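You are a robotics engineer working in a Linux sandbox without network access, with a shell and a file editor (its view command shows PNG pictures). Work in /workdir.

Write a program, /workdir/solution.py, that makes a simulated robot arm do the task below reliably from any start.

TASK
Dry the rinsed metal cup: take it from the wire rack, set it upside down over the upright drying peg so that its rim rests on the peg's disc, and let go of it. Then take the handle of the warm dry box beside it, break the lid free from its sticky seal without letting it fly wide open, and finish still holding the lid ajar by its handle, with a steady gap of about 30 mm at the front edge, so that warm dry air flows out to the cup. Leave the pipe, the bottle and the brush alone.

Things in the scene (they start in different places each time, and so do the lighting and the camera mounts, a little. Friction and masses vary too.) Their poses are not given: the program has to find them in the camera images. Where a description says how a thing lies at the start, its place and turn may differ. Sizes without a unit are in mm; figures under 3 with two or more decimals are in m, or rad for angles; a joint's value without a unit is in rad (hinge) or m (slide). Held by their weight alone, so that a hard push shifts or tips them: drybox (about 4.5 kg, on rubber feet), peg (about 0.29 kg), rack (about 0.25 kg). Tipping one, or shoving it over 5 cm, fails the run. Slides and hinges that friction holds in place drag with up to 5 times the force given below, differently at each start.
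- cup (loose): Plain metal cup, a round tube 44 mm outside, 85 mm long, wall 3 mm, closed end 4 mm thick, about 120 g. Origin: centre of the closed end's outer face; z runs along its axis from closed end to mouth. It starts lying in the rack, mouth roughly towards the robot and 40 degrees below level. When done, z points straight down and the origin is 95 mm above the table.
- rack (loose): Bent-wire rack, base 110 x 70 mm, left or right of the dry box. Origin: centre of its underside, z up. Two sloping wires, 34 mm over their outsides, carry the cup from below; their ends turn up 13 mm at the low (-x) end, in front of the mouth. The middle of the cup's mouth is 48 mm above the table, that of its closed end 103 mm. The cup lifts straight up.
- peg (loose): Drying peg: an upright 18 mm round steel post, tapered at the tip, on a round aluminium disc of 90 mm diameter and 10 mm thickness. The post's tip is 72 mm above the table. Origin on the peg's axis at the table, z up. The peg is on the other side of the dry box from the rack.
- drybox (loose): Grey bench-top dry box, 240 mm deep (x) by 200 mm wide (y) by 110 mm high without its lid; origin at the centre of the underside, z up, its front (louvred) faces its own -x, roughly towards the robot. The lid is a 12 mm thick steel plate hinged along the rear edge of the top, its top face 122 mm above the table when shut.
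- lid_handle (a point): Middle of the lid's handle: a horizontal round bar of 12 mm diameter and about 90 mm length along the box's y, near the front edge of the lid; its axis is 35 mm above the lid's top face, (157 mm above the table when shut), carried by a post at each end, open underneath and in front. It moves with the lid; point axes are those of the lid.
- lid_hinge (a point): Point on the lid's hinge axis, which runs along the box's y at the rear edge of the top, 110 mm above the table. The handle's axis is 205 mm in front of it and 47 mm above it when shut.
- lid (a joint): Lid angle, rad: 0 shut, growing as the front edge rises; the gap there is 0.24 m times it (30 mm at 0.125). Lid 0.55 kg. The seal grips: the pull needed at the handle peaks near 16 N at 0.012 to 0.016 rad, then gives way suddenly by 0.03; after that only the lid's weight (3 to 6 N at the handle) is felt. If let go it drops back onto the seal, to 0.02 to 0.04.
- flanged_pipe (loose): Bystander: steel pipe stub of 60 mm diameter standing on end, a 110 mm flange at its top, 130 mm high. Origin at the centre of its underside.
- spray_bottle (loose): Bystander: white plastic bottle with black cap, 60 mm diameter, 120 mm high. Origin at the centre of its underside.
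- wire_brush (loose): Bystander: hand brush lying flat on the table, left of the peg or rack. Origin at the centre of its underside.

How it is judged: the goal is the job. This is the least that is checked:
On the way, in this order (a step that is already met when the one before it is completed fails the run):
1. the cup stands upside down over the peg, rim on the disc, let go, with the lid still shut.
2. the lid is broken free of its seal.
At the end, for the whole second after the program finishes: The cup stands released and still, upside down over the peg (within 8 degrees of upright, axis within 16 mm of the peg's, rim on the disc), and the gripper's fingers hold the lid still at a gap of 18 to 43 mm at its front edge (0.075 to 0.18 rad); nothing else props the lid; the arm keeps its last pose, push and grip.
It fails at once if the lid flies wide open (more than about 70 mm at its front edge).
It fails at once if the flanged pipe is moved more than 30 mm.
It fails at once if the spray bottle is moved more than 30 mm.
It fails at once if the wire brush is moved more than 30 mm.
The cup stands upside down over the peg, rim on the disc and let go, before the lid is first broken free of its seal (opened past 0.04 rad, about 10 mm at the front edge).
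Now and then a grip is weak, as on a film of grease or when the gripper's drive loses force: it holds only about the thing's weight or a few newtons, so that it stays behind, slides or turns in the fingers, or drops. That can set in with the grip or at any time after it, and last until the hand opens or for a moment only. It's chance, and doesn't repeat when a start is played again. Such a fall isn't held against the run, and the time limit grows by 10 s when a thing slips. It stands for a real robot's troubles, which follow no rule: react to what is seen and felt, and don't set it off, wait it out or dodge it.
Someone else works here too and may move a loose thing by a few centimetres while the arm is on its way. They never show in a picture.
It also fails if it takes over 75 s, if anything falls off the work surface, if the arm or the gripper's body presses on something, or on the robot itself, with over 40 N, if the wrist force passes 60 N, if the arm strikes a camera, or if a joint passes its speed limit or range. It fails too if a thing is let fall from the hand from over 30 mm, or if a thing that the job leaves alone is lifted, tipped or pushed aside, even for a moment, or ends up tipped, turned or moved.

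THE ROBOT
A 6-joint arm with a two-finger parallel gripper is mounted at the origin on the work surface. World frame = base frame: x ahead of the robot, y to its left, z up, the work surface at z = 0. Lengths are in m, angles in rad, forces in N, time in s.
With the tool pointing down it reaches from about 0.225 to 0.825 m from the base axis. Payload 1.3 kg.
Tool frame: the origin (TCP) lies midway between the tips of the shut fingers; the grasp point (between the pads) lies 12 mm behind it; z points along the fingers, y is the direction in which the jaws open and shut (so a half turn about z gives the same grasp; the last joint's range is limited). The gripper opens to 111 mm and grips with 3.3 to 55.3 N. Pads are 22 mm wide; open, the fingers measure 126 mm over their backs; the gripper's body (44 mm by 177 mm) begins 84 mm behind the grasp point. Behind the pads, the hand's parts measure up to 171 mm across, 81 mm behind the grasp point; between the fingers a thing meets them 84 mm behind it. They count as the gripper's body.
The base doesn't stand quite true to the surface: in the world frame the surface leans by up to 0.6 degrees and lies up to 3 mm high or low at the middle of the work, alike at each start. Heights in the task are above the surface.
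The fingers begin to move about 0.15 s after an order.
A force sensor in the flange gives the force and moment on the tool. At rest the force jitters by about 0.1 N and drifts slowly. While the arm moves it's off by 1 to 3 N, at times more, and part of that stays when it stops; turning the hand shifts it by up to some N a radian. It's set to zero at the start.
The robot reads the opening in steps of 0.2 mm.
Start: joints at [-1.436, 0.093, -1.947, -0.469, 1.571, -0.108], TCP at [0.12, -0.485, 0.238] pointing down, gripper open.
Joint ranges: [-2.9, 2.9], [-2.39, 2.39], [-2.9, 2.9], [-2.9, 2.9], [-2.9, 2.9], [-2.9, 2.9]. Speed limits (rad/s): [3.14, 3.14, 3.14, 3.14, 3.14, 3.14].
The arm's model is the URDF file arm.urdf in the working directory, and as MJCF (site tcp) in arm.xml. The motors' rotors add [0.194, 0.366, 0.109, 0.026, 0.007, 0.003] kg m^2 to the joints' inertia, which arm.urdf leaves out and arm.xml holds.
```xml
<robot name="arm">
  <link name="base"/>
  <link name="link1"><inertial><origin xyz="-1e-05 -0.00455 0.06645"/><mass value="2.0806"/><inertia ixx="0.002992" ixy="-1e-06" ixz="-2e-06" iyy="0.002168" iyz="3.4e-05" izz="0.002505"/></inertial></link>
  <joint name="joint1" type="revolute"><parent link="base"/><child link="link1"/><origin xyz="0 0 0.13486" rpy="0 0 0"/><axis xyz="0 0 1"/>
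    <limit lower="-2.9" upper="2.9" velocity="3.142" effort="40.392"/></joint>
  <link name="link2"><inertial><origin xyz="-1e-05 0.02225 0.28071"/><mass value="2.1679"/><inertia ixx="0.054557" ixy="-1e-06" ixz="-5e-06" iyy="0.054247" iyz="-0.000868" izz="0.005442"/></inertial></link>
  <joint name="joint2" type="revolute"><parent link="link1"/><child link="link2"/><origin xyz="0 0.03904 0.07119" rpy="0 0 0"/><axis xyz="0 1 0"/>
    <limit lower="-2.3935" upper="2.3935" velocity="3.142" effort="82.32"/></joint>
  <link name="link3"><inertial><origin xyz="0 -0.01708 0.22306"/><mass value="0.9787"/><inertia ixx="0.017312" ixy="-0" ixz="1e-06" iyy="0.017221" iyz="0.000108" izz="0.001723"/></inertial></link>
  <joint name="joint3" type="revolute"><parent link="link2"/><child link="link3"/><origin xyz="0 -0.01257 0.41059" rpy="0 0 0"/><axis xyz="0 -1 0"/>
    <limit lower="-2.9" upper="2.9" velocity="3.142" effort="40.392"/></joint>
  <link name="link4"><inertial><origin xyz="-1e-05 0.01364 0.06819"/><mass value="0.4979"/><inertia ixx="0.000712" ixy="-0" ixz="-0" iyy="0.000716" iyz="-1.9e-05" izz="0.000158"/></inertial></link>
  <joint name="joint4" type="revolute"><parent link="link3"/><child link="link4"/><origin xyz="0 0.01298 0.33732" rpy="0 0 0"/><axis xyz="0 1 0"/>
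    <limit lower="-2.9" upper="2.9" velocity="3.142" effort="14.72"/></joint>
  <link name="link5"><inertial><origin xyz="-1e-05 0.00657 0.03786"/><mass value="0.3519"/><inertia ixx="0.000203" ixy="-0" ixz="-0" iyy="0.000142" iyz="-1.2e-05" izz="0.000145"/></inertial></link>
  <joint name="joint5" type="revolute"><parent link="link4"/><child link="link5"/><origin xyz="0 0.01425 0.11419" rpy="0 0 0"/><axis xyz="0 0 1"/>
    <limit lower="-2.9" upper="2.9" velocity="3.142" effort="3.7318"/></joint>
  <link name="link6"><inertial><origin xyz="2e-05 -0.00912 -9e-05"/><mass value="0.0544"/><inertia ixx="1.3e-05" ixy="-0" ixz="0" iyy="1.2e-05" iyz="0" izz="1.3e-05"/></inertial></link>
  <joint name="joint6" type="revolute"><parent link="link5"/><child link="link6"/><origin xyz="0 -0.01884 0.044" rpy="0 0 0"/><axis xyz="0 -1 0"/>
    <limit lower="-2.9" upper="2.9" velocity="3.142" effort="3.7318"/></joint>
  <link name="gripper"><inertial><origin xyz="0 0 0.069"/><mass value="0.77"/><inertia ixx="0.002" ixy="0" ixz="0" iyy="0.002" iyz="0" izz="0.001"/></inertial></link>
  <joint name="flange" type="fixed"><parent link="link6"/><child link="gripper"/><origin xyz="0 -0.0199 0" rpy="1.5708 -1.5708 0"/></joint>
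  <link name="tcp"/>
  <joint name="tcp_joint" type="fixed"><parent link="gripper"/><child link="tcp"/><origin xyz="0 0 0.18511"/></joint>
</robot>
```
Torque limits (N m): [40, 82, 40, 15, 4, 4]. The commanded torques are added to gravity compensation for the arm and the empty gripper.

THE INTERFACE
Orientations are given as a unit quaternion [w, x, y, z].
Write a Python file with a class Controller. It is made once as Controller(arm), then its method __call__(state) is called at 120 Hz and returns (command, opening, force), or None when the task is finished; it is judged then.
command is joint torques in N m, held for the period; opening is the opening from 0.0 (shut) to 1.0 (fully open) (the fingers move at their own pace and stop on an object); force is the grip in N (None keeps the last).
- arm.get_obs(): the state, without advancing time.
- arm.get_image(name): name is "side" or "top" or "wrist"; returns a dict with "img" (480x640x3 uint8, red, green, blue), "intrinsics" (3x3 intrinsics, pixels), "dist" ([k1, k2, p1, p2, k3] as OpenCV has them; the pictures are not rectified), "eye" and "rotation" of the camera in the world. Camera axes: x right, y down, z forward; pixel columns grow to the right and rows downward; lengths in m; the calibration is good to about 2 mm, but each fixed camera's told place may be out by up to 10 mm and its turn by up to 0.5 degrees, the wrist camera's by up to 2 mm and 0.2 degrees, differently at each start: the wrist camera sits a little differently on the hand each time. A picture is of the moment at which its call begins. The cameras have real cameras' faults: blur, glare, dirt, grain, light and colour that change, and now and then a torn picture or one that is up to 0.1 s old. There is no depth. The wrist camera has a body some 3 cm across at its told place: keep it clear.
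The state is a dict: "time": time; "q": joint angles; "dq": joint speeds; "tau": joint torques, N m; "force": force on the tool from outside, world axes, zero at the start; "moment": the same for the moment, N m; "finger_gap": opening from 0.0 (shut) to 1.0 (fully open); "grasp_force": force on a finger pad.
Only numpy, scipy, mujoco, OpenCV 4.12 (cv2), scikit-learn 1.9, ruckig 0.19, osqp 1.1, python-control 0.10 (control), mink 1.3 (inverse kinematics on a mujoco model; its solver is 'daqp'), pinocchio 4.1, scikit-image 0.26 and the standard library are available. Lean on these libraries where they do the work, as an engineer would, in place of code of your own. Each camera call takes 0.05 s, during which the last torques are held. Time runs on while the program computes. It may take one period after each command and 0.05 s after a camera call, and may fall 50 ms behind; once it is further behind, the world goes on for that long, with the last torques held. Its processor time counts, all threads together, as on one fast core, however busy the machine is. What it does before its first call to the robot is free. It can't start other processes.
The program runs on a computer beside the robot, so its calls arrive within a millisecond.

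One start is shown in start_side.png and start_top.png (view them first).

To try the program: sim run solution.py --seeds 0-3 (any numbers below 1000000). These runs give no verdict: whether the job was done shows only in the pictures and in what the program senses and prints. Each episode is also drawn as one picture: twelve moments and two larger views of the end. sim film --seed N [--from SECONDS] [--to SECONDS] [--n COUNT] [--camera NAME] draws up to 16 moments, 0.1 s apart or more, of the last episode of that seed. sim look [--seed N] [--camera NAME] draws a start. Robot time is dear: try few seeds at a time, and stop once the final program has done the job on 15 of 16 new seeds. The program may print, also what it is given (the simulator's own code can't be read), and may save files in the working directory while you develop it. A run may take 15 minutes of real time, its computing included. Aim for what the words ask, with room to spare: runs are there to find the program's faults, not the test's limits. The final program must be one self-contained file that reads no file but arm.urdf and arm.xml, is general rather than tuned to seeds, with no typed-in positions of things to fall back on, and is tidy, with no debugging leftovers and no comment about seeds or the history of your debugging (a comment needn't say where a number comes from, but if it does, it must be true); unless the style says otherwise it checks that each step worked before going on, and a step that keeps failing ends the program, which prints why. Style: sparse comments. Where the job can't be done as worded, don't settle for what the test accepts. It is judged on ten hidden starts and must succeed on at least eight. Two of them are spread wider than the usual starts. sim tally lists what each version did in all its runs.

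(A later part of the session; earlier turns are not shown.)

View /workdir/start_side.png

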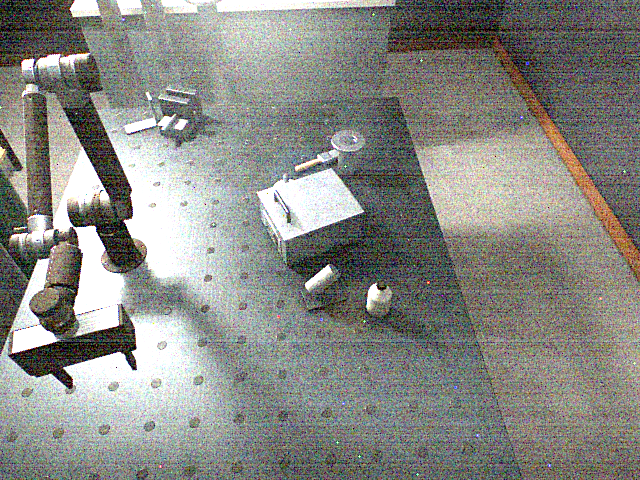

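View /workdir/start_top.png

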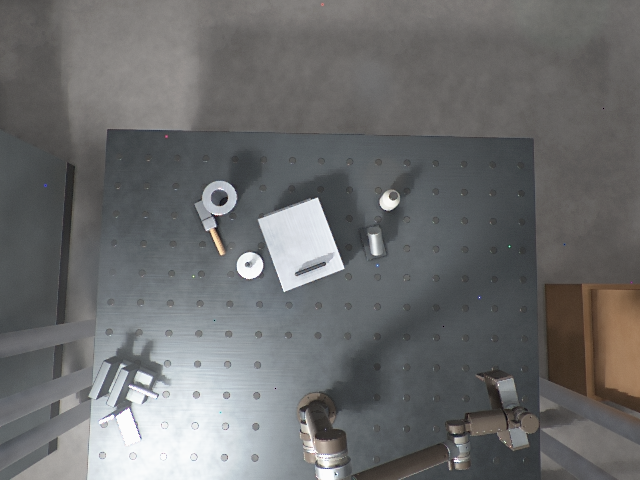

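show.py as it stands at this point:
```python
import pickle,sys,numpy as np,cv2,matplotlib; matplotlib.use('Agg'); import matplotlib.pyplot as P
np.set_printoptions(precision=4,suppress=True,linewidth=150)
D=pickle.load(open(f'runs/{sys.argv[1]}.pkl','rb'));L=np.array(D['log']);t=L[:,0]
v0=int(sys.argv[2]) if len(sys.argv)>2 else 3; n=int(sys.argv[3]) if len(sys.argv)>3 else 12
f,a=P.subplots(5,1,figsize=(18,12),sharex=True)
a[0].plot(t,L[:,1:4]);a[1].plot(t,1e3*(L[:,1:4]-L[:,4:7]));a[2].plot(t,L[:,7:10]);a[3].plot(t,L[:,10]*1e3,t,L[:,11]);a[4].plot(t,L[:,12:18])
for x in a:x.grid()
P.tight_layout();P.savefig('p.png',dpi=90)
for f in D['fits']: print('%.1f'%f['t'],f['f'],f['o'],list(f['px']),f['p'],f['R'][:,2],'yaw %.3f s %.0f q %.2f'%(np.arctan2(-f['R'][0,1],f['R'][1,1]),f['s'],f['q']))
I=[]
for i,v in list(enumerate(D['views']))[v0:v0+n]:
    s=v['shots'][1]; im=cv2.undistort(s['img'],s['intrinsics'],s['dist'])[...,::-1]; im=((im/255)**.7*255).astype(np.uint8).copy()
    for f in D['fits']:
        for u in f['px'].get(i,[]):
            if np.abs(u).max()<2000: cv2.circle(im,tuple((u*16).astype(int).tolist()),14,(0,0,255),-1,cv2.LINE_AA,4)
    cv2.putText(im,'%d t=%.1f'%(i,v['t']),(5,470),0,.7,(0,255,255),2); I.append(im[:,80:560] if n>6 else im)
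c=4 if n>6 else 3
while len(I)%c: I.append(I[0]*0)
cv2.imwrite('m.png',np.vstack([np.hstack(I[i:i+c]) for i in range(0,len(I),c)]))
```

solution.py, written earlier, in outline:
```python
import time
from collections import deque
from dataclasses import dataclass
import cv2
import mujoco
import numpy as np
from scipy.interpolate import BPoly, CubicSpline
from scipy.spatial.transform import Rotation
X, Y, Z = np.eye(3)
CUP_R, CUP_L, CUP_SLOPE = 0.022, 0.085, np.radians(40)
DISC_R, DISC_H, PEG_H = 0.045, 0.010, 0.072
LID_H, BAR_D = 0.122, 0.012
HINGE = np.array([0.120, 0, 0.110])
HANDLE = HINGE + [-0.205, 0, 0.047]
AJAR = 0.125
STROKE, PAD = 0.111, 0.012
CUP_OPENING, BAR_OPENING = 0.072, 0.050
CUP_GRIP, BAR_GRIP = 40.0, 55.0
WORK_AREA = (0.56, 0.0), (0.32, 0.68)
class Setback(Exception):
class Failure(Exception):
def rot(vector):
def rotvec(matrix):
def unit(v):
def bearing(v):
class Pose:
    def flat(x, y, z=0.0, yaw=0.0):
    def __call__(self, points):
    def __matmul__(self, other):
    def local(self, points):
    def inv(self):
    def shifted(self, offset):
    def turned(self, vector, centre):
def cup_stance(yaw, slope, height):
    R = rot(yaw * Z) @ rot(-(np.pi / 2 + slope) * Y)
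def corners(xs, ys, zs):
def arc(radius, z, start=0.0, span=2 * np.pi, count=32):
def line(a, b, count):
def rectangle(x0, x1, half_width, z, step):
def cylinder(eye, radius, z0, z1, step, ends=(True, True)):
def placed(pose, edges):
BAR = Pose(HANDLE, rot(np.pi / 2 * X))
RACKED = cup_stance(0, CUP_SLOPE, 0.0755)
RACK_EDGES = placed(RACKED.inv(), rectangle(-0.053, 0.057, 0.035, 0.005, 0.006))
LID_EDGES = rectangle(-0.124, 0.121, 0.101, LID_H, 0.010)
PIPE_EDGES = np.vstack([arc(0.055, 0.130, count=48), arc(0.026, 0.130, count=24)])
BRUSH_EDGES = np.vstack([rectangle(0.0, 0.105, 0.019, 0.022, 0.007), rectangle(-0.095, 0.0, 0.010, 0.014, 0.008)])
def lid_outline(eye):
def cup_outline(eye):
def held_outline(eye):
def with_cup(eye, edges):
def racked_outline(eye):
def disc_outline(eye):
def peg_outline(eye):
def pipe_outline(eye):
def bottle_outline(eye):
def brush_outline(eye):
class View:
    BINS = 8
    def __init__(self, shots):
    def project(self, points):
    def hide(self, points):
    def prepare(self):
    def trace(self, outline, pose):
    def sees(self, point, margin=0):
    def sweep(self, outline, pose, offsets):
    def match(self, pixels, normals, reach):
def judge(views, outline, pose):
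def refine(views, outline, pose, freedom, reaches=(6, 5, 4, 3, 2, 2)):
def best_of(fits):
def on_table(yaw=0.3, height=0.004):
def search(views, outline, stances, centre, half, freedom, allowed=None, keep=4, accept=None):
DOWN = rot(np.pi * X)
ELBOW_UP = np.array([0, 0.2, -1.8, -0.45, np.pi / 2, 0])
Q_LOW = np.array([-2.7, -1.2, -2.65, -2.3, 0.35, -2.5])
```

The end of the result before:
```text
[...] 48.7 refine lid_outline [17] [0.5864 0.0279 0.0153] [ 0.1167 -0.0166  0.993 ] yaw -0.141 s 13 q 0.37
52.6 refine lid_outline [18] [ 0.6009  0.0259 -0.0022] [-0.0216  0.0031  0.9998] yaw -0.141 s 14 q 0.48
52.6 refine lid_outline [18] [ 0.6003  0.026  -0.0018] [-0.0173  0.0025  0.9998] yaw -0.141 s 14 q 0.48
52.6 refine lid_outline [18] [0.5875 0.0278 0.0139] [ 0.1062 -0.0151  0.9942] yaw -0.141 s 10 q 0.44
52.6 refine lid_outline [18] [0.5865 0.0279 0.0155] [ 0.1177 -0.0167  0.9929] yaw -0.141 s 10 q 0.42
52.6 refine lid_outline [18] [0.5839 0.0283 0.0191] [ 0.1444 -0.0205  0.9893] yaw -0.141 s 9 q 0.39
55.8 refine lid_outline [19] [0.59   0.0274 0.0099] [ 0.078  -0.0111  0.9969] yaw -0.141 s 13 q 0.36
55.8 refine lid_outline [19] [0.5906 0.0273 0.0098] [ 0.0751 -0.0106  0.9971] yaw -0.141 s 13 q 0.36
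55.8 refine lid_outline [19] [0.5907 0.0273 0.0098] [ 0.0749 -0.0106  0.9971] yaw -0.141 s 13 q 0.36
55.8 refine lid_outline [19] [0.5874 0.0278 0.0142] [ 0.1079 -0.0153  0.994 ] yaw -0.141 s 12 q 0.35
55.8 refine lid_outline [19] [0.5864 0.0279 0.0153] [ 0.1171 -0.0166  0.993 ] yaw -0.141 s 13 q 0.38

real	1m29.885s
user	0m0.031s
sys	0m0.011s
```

```bash
cd /workdir; python show.py 50943 10 3 >/dev/null; cp m.png m1.png; python show.py 95484 10 3 >/dev/null; cp m.png m2.png; python show.py 70770 10 3 >/dev/null; python -c "
import cv2,numpy as np
cv2.imwrite('m.png',np.vstack([cv2.imread(f) for f in ('m.png','m1.png','m2.png')]))"
```

View /workdir/m.png

View /workdir/p.png

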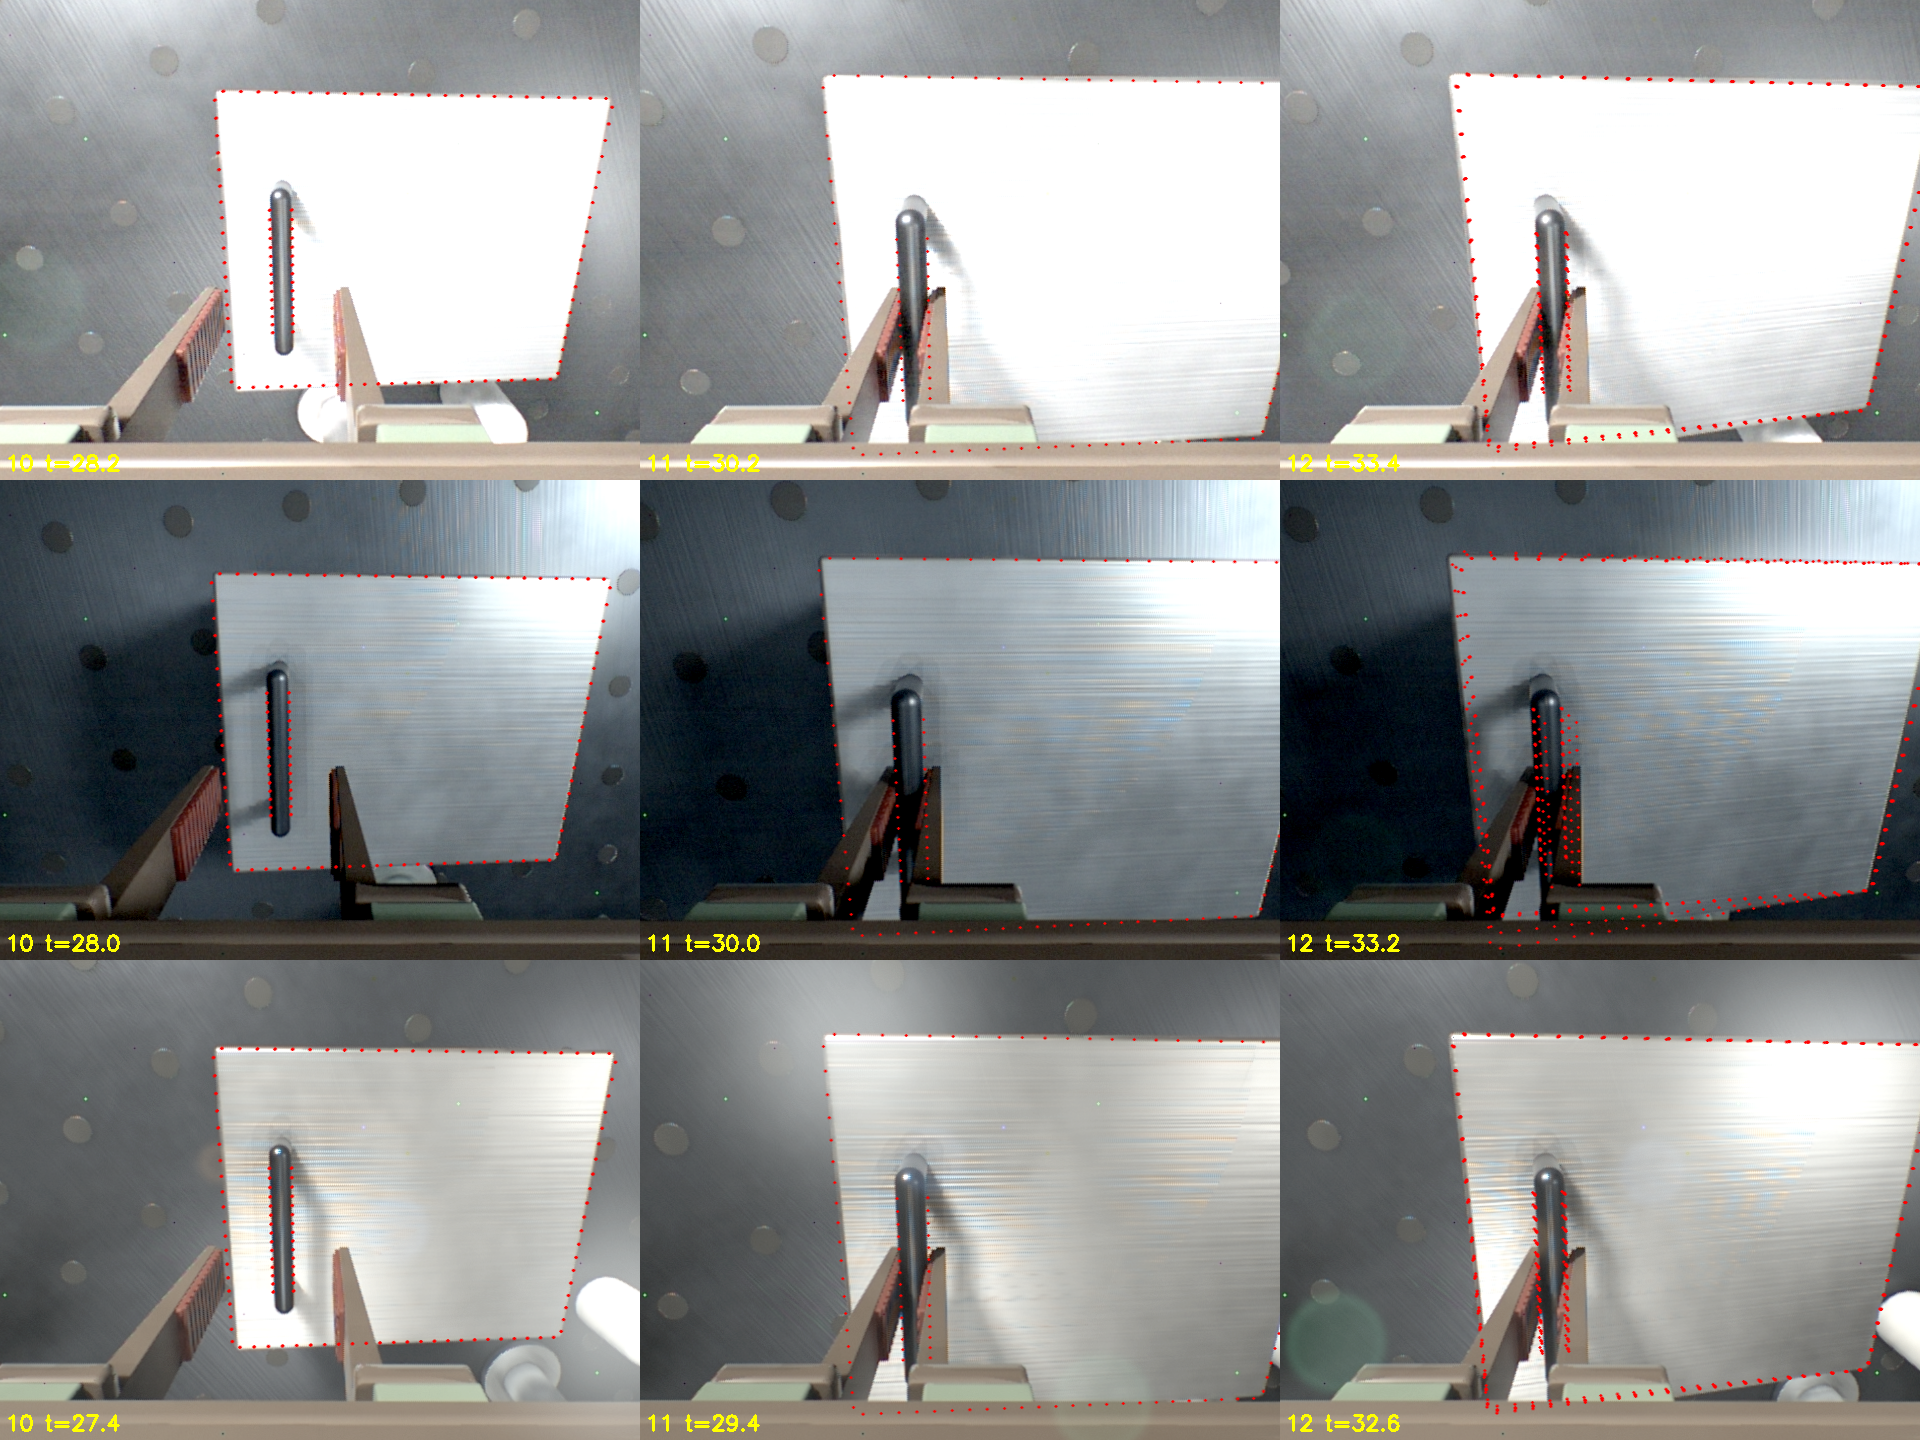

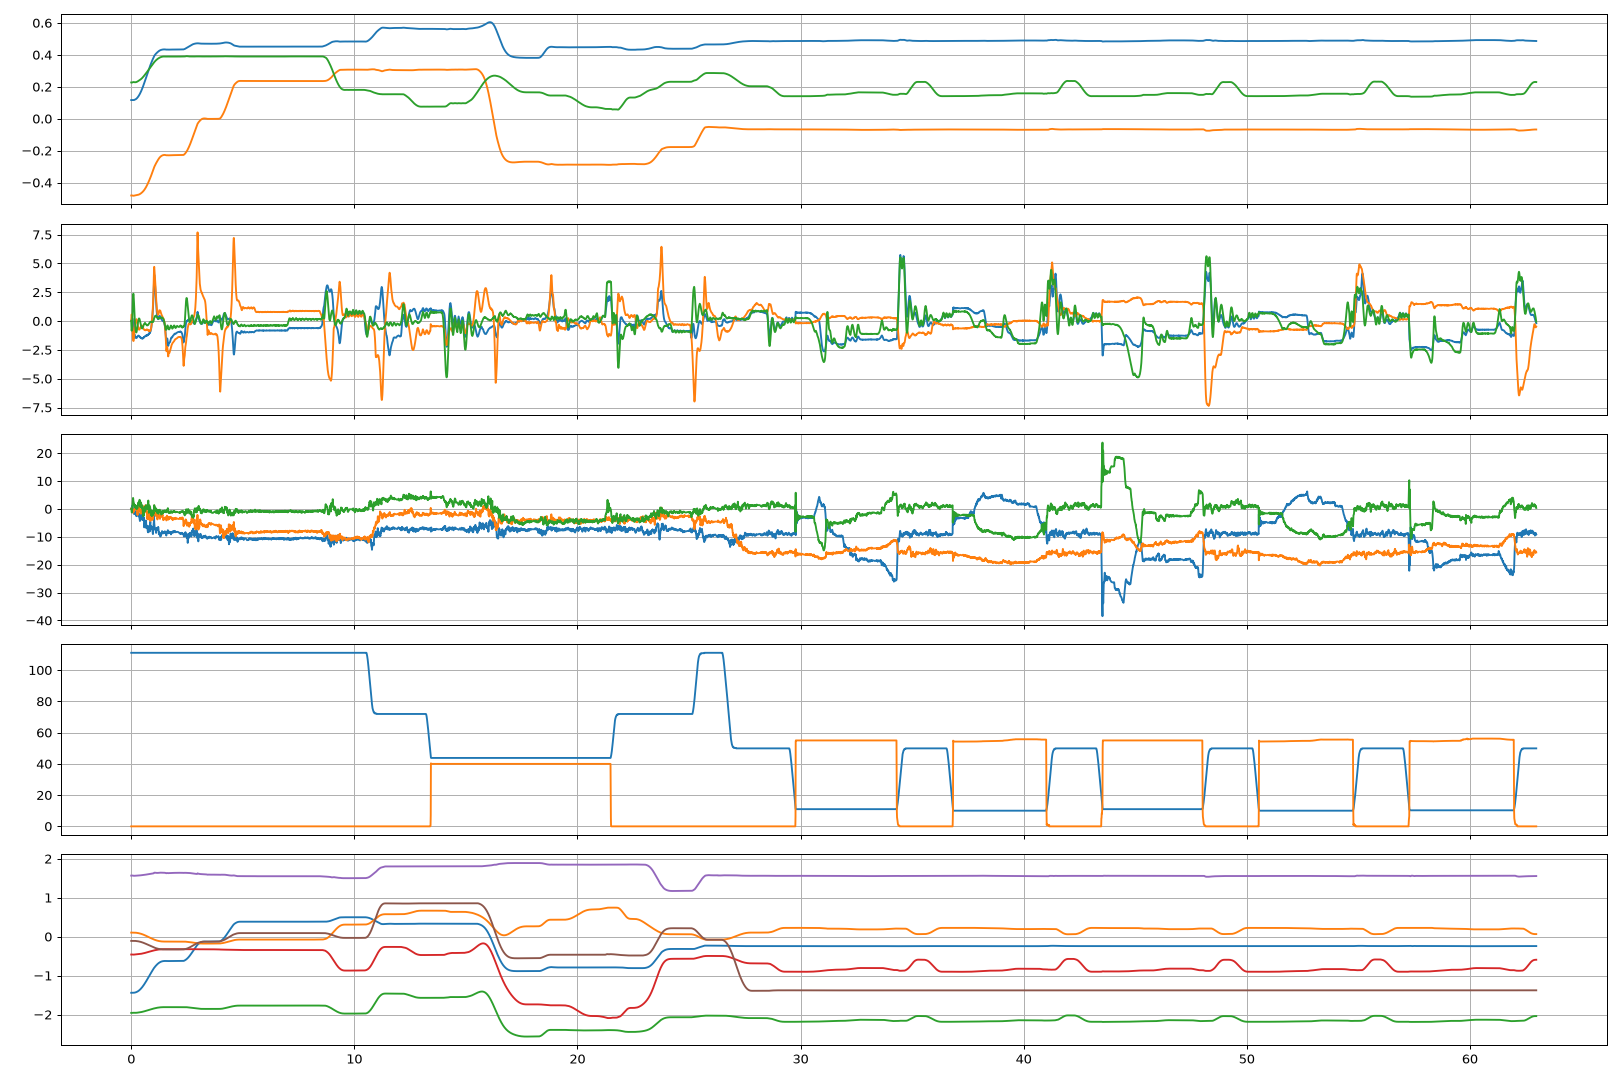

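```bash
cd /workdir; cat > off.py <<'E'
from solution import *
import pickle,sys
np.set_printoptions(precision=4,suppress=True,linewidth=170)
def run(g):
    try:
        while True: next(g)
    except StopIteration as e: return e.value
def load(i): return pickle.load(open(f'runs/{i}.pkl','rb'))
def view(D,k):
    d=D['views'][k]; v=View(d['shots']); v.tool=Pose(*d['tool']); v.t=d['t']; v.gap=d['gap']
    for h in hand_hulls(d['gap']): v.hide(v.tool(h))
    run(v.prepare()); return v
E
cat > a1.py <<'E'
from off import *
for i in (70770,50943,95484,51362):
    D=load(i);L=np.array(D['log']); f=[f for f in D['fits'] if f['o']=='lid_outline' and len(f['px'])==2][0]; box=Pose(f['p'],f['R']); k0=max(f['px']);F0=None
    print(i)
    for k in range(k0,len(D['views'])):
        v=view(D,k); fr=np.diag([.01,.01,.01,.1,.1,.1]); G=[]
        for a in (0,.04,.08,.12):
            l=box.turned(a*box.R[:,1],box(HINGE)); G+=[l,l.shifted(v.tool(-.018*Z)-l(HANDLE))]
        l=best_of([run(refine([v],lid_outline,g,fr,(12,10,8,6,4,3,2,2))) for g in G])
        F=L[(L[:,0]>v.t-.3)&(L[:,0]<v.t),7:10].mean(0); F0=F if F0 is None else F0
        print(k,'q %.2f'%l.quality,'rot',rotvec(box.R.T@l.R),'hinge',1e3*(box.local(l(HINGE))-HINGE).round(4),'bar in tool',1e3*v.tool.local(l(HANDLE)).round(4),'tool',1e3*(box.local(v.tool(-.018*Z))-HANDLE).round(4),'F',((F-F0)@box.R).round(1),'gap %.1f'%(v.gap*1e3), (v.tool.inv()@v.camera).p)
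E
python a1.py; python show.py 70770 13 6 >/dev/null; sim film --seed 0 --from 36 --to 46 --n 12 --camera wrist
```

View /workdir/m.png

```text
70770
10 q 0.82 rot [-0.0185  0.0033 -0.0021] hinge [ 0.4 -0.1 -1.7] bar in tool [-0.  -2.1 45.4] tool [-1.1  0.9 62.5] F [0. 0. 0.] gap 49.9 [ 0.0801  0.0211 -0.166 ]
11 q 0.86 rot [ 0.0568 -0.0386 -0.01  ] hinge [ 1.6 -1.6  3.7] bar in tool [ -2.    0.  -13.5] tool [-0.4  0.1  0.2] F [ 5.7  2.2 -4.1] gap 11.0 [ 0.0801  0.0211 -0.166 ]
12 q 0.82 rot [-0.0189  0.0992 -0.0032] hinge [-0.9 -1.2 -2.9] bar in tool [  0.9  -0.4 -11.1] tool [ 4.8 -0.4 24.1] F [-9.2 -2.3 -2.7] gap 11.0 [ 0.0801  0.0211 -0.166 ]
13 q 0.65 rot [ 0.0508  0.0563 -0.006 ] hinge [ -3.9   0.5 -19. ] bar in tool [-0.8 -1.6 -9.7] tool [ 0.2 -0.1  0.8] F [ 5.8  2.  -3.4] gap 10.0 [ 0.0801  0.0211 -0.166 ]
14 q 0.82 rot [-0.0117  0.1084 -0.0018] hinge [-3.4 -1.6 -2.6] bar in tool [  0.2  -0.1 -19.4] tool [ 3.1 -0.7 17.9] F [ 11.    1.6 -11.4] gap 10.0 [ 0.0801  0.0211 -0.166 ]
15 q 0.86 rot [ 0.0356 -0.0319  0.0038] hinge [-1.8  1.1  0.9] bar in tool [ -1.9  -0.1 -12.6] tool [-3.5  0.6 -0.3] F [-16.2  -2.5  12.5] gap 11.0 [ 0.0801  0.0211 -0.166 ]
16 q 0.80 rot [-0.0124  0.0754 -0.0086] hinge [-1.2 -1.4 -2.3] bar in tool [  0.2  -0.5 -11.7] tool [ 3.1  0.9 19.3] F [-9.8  0.1 -3.8] gap 11.0 [ 0.0801  0.0211 -0.166 ]
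17 q 0.83 rot [ 0.0487  0.0044 -0.011 ] hinge [-0.6 -2.2  2.5] bar in tool [ -1.7  -0.1 -20.8] tool [-0.1 -0.5  0.6] F [ 4.3  1.2 -2.7] gap 10.0 [ 0.0801  0.0211 -0.166 ]
18 q 0.80 rot [-0.013   0.0947 -0.0053] hinge [-3.4 -1.8 -2.4] bar in tool [  0.9  -0.2 -19.5] tool [ 2.3 -0.9 15.3] F [ 11.4   1.7 -11. ] gap 10.0 [ 0.0801  0.0211 -0.166 ]
19 q 0.77 rot [ 0.0596  0.0069 -0.0072] hinge [-4.6 -1.  -9. ] bar in tool [ -2.8  -0.9 -12.9] tool [-3.6  0.4 -2.5] F [-2.3 -0.6 -6.8] gap 10.3 [ 0.0801  0.0211 -0.166 ]
20 q 0.84 rot [-0.0164  0.1331 -0.0021] hinge [-3.1 -1.6 -3.1] bar in tool [ -0.8  -0.4 -17.6] tool [ 5.3  0.5 24.1] F [-7.6 -0.7 -4.1] gap 10.3 [ 0.0801  0.0211 -0.166 ]
50943
10 q 0.88 rot [-0.0172 -0.0079 -0.0012] hinge [ 0.1 -0.3 -0.2] bar in tool [-1.7 -4.1 45.7] tool [-0.2  2.2 62. ] F [0. 0. 0.] gap 49.9 [ 0.0801  0.0211 -0.166 ]
11 q 0.86 rot [-0.016  -0.0186 -0.0024] hinge [-0.4  0.1 -1.4] bar in tool [  0.6  -2.  -12.2] tool [0.4 0.6 0.7] F [ 8.6  1.5 -7.1] gap 11.0 [ 0.0801  0.0211 -0.166 ]
12 q 0.87 rot [-0.0117  0.0936 -0.0009] hinge [-3.3 -0.6 -1.1] bar in tool [  0.6  -2.1 -12.8] tool [ 3.8 -0.3 23.2] F [-13.7  -1.5  -1.3] gap 11.0 [ 0.0801  0.0211 -0.166 ]
13 q 0.86 rot [-0.0029  0.0177 -0.0006] hinge [-2.3 -0.3 -0.7] bar in tool [  0.5  -2.1 -19.8] tool [ 0.8 -0.5  1.2] F [ 8.1  1.2 -5.5] gap 10.0 [ 0.0801  0.0211 -0.166 ]
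14 q 0.86 rot [-0.002   0.0911  0.0004] hinge [-4.8 -0.5 -0.9] bar in tool [  0.4  -2.  -20.2] tool [ 2.5 -0.9 15.5] F [ 10.4  -0.1 -10.8] gap 10.0 [ 0.0801  0.0211 -0.166 ]
15 q 0.88 rot [-0.0138  0.1737 -0.0006] hinge [-4.8 -0.9 -1.3] bar in tool [  1.   -1.9 -21. ] tool [ 8.5 -0.9 30.6] F [ 7.2 -2.3 -9.7] gap 10.0 [ 0.0801  0.0211 -0.166 ]
16 q 0.85 rot [-0.0148  0.0156  0.001 ] hinge [-5.3 -0.4 -1.5] bar in tool [ -0.5  -2.2 -20.4] tool [-2.2  0.6 -0.6] F [-6.5 -1.1  2.3] gap 10.0 [ 0.0801  0.0211 -0.166 ]
17 q 0.88 rot [-0.011   0.1467 -0.0002] hinge [-4.7 -0.7 -1.3] bar in tool [ -0.5  -2.  -20.7] tool [ 6.6  0.5 25.6] F [-2.3 -0.5 -5.2] gap 10.0 [ 0.0801  0.0211 -0.166 ]
18 q 0.85 rot [-0.0067  0.0112  0.0005] hinge [-5.2 -0.5 -0.9] bar in tool [  0.6  -2.2 -20.4] tool [-2.3 -0.9 -0.9] F [-7.2 -1.4  2.2] gap 10.0 [ 0.0801  0.0211 -0.166 ]
19 q 0.87 rot [-0.0114  0.145  -0.0007] hinge [-4.7 -0.8 -1.3] bar in tool [  1.   -2.1 -20.8] tool [ 6.5 -0.9 25.1] F [-5.  -1.2 -4.7] gap 10.0 [ 0.0801  0.0211 -0.166 ]
95484
10 q 0.83 rot [-0.0238  0.0001 -0.0016] hinge [ 0.3  0.3 -1.2] bar in tool [ 1.9 -2.  43.9] tool [-1.3 -0.3 60.8] F [0. 0. 0.] gap 49.9 [ 0.0801  0.0211 -0.166 ]
11 q 0.81 rot [ 0.0398 -0.0413 -0.0088] hinge [ 1.1 -0.8  3.2] bar in tool [ -0.7  -0.4 -12.4] tool [-0.6  0.1  0.3] F [ 3.1  1.2 -1.8] gap 11.0 [ 0.0801  0.0211 -0.166 ]
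12 q 0.80 rot [-0.0161  0.0922 -0.0044] hinge [ 0.3 -0.3 -1.8] bar in tool [  1.8  -0.7 -10.7] tool [ 5.8 -0.3 24.2] F [ 3.8  1.1 -8.1] gap 11.0 [ 0.0801  0.0211 -0.166 ]
13 q 0.79 rot [-0.023   0.1337 -0.0032] hinge [ 0.5 -0.3 -2.3] bar in tool [  1.9  -0.5 -10.7] tool [ 8.7 -0.2 31.9] F [ 2.3 -0.9 -7.8] gap 11.0 [ 0.0801  0.0211 -0.166 ]
51362
11 q 0.84 rot [ 0.0179 -0.0215 -0.0019] hinge [ 1.2 -1.4 -2.1] bar in tool [ 2.9  4.  49.8] tool [ 0.1  1.3 61.4] F [0. 0. 0.] gap 49.9 [ 0.0801  0.0211 -0.166 ]
12 q 0.85 rot [ 0.0229  0.0262 -0.0089] hinge [  1.   -3.5 -19.2] bar in tool [ 3.  -1.9 -3.8] tool [-0.5  0.2  0.2] F [ 4.  -1.1 -2.3] gap 11.0 [ 0.0801  0.0211 -0.166 ]
13 q 0.88 rot [ 0.0125  0.0805 -0.0059] hinge [ 0.7 -1.3  1.4] bar in tool [  1.2  -0.3 -12.4] tool [ 4.5  0.4 23.4] F [-9.7  5.2 -3. ] gap 11.0 [ 0.0801  0.0211 -0.166 ]
14 q 0.88 rot [ 0.0262  0.1196 -0.0063] hinge [ 0.6 -1.4 -0.6] bar in tool [  2.   -0.5 -11.8] tool [ 6.9  0.4 29.7] F [-11.2   5.4  -2.2] gap 11.0 [ 0.0801  0.0211 -0.166 ]
picture: /workdir/pics/part_0_0.png
```

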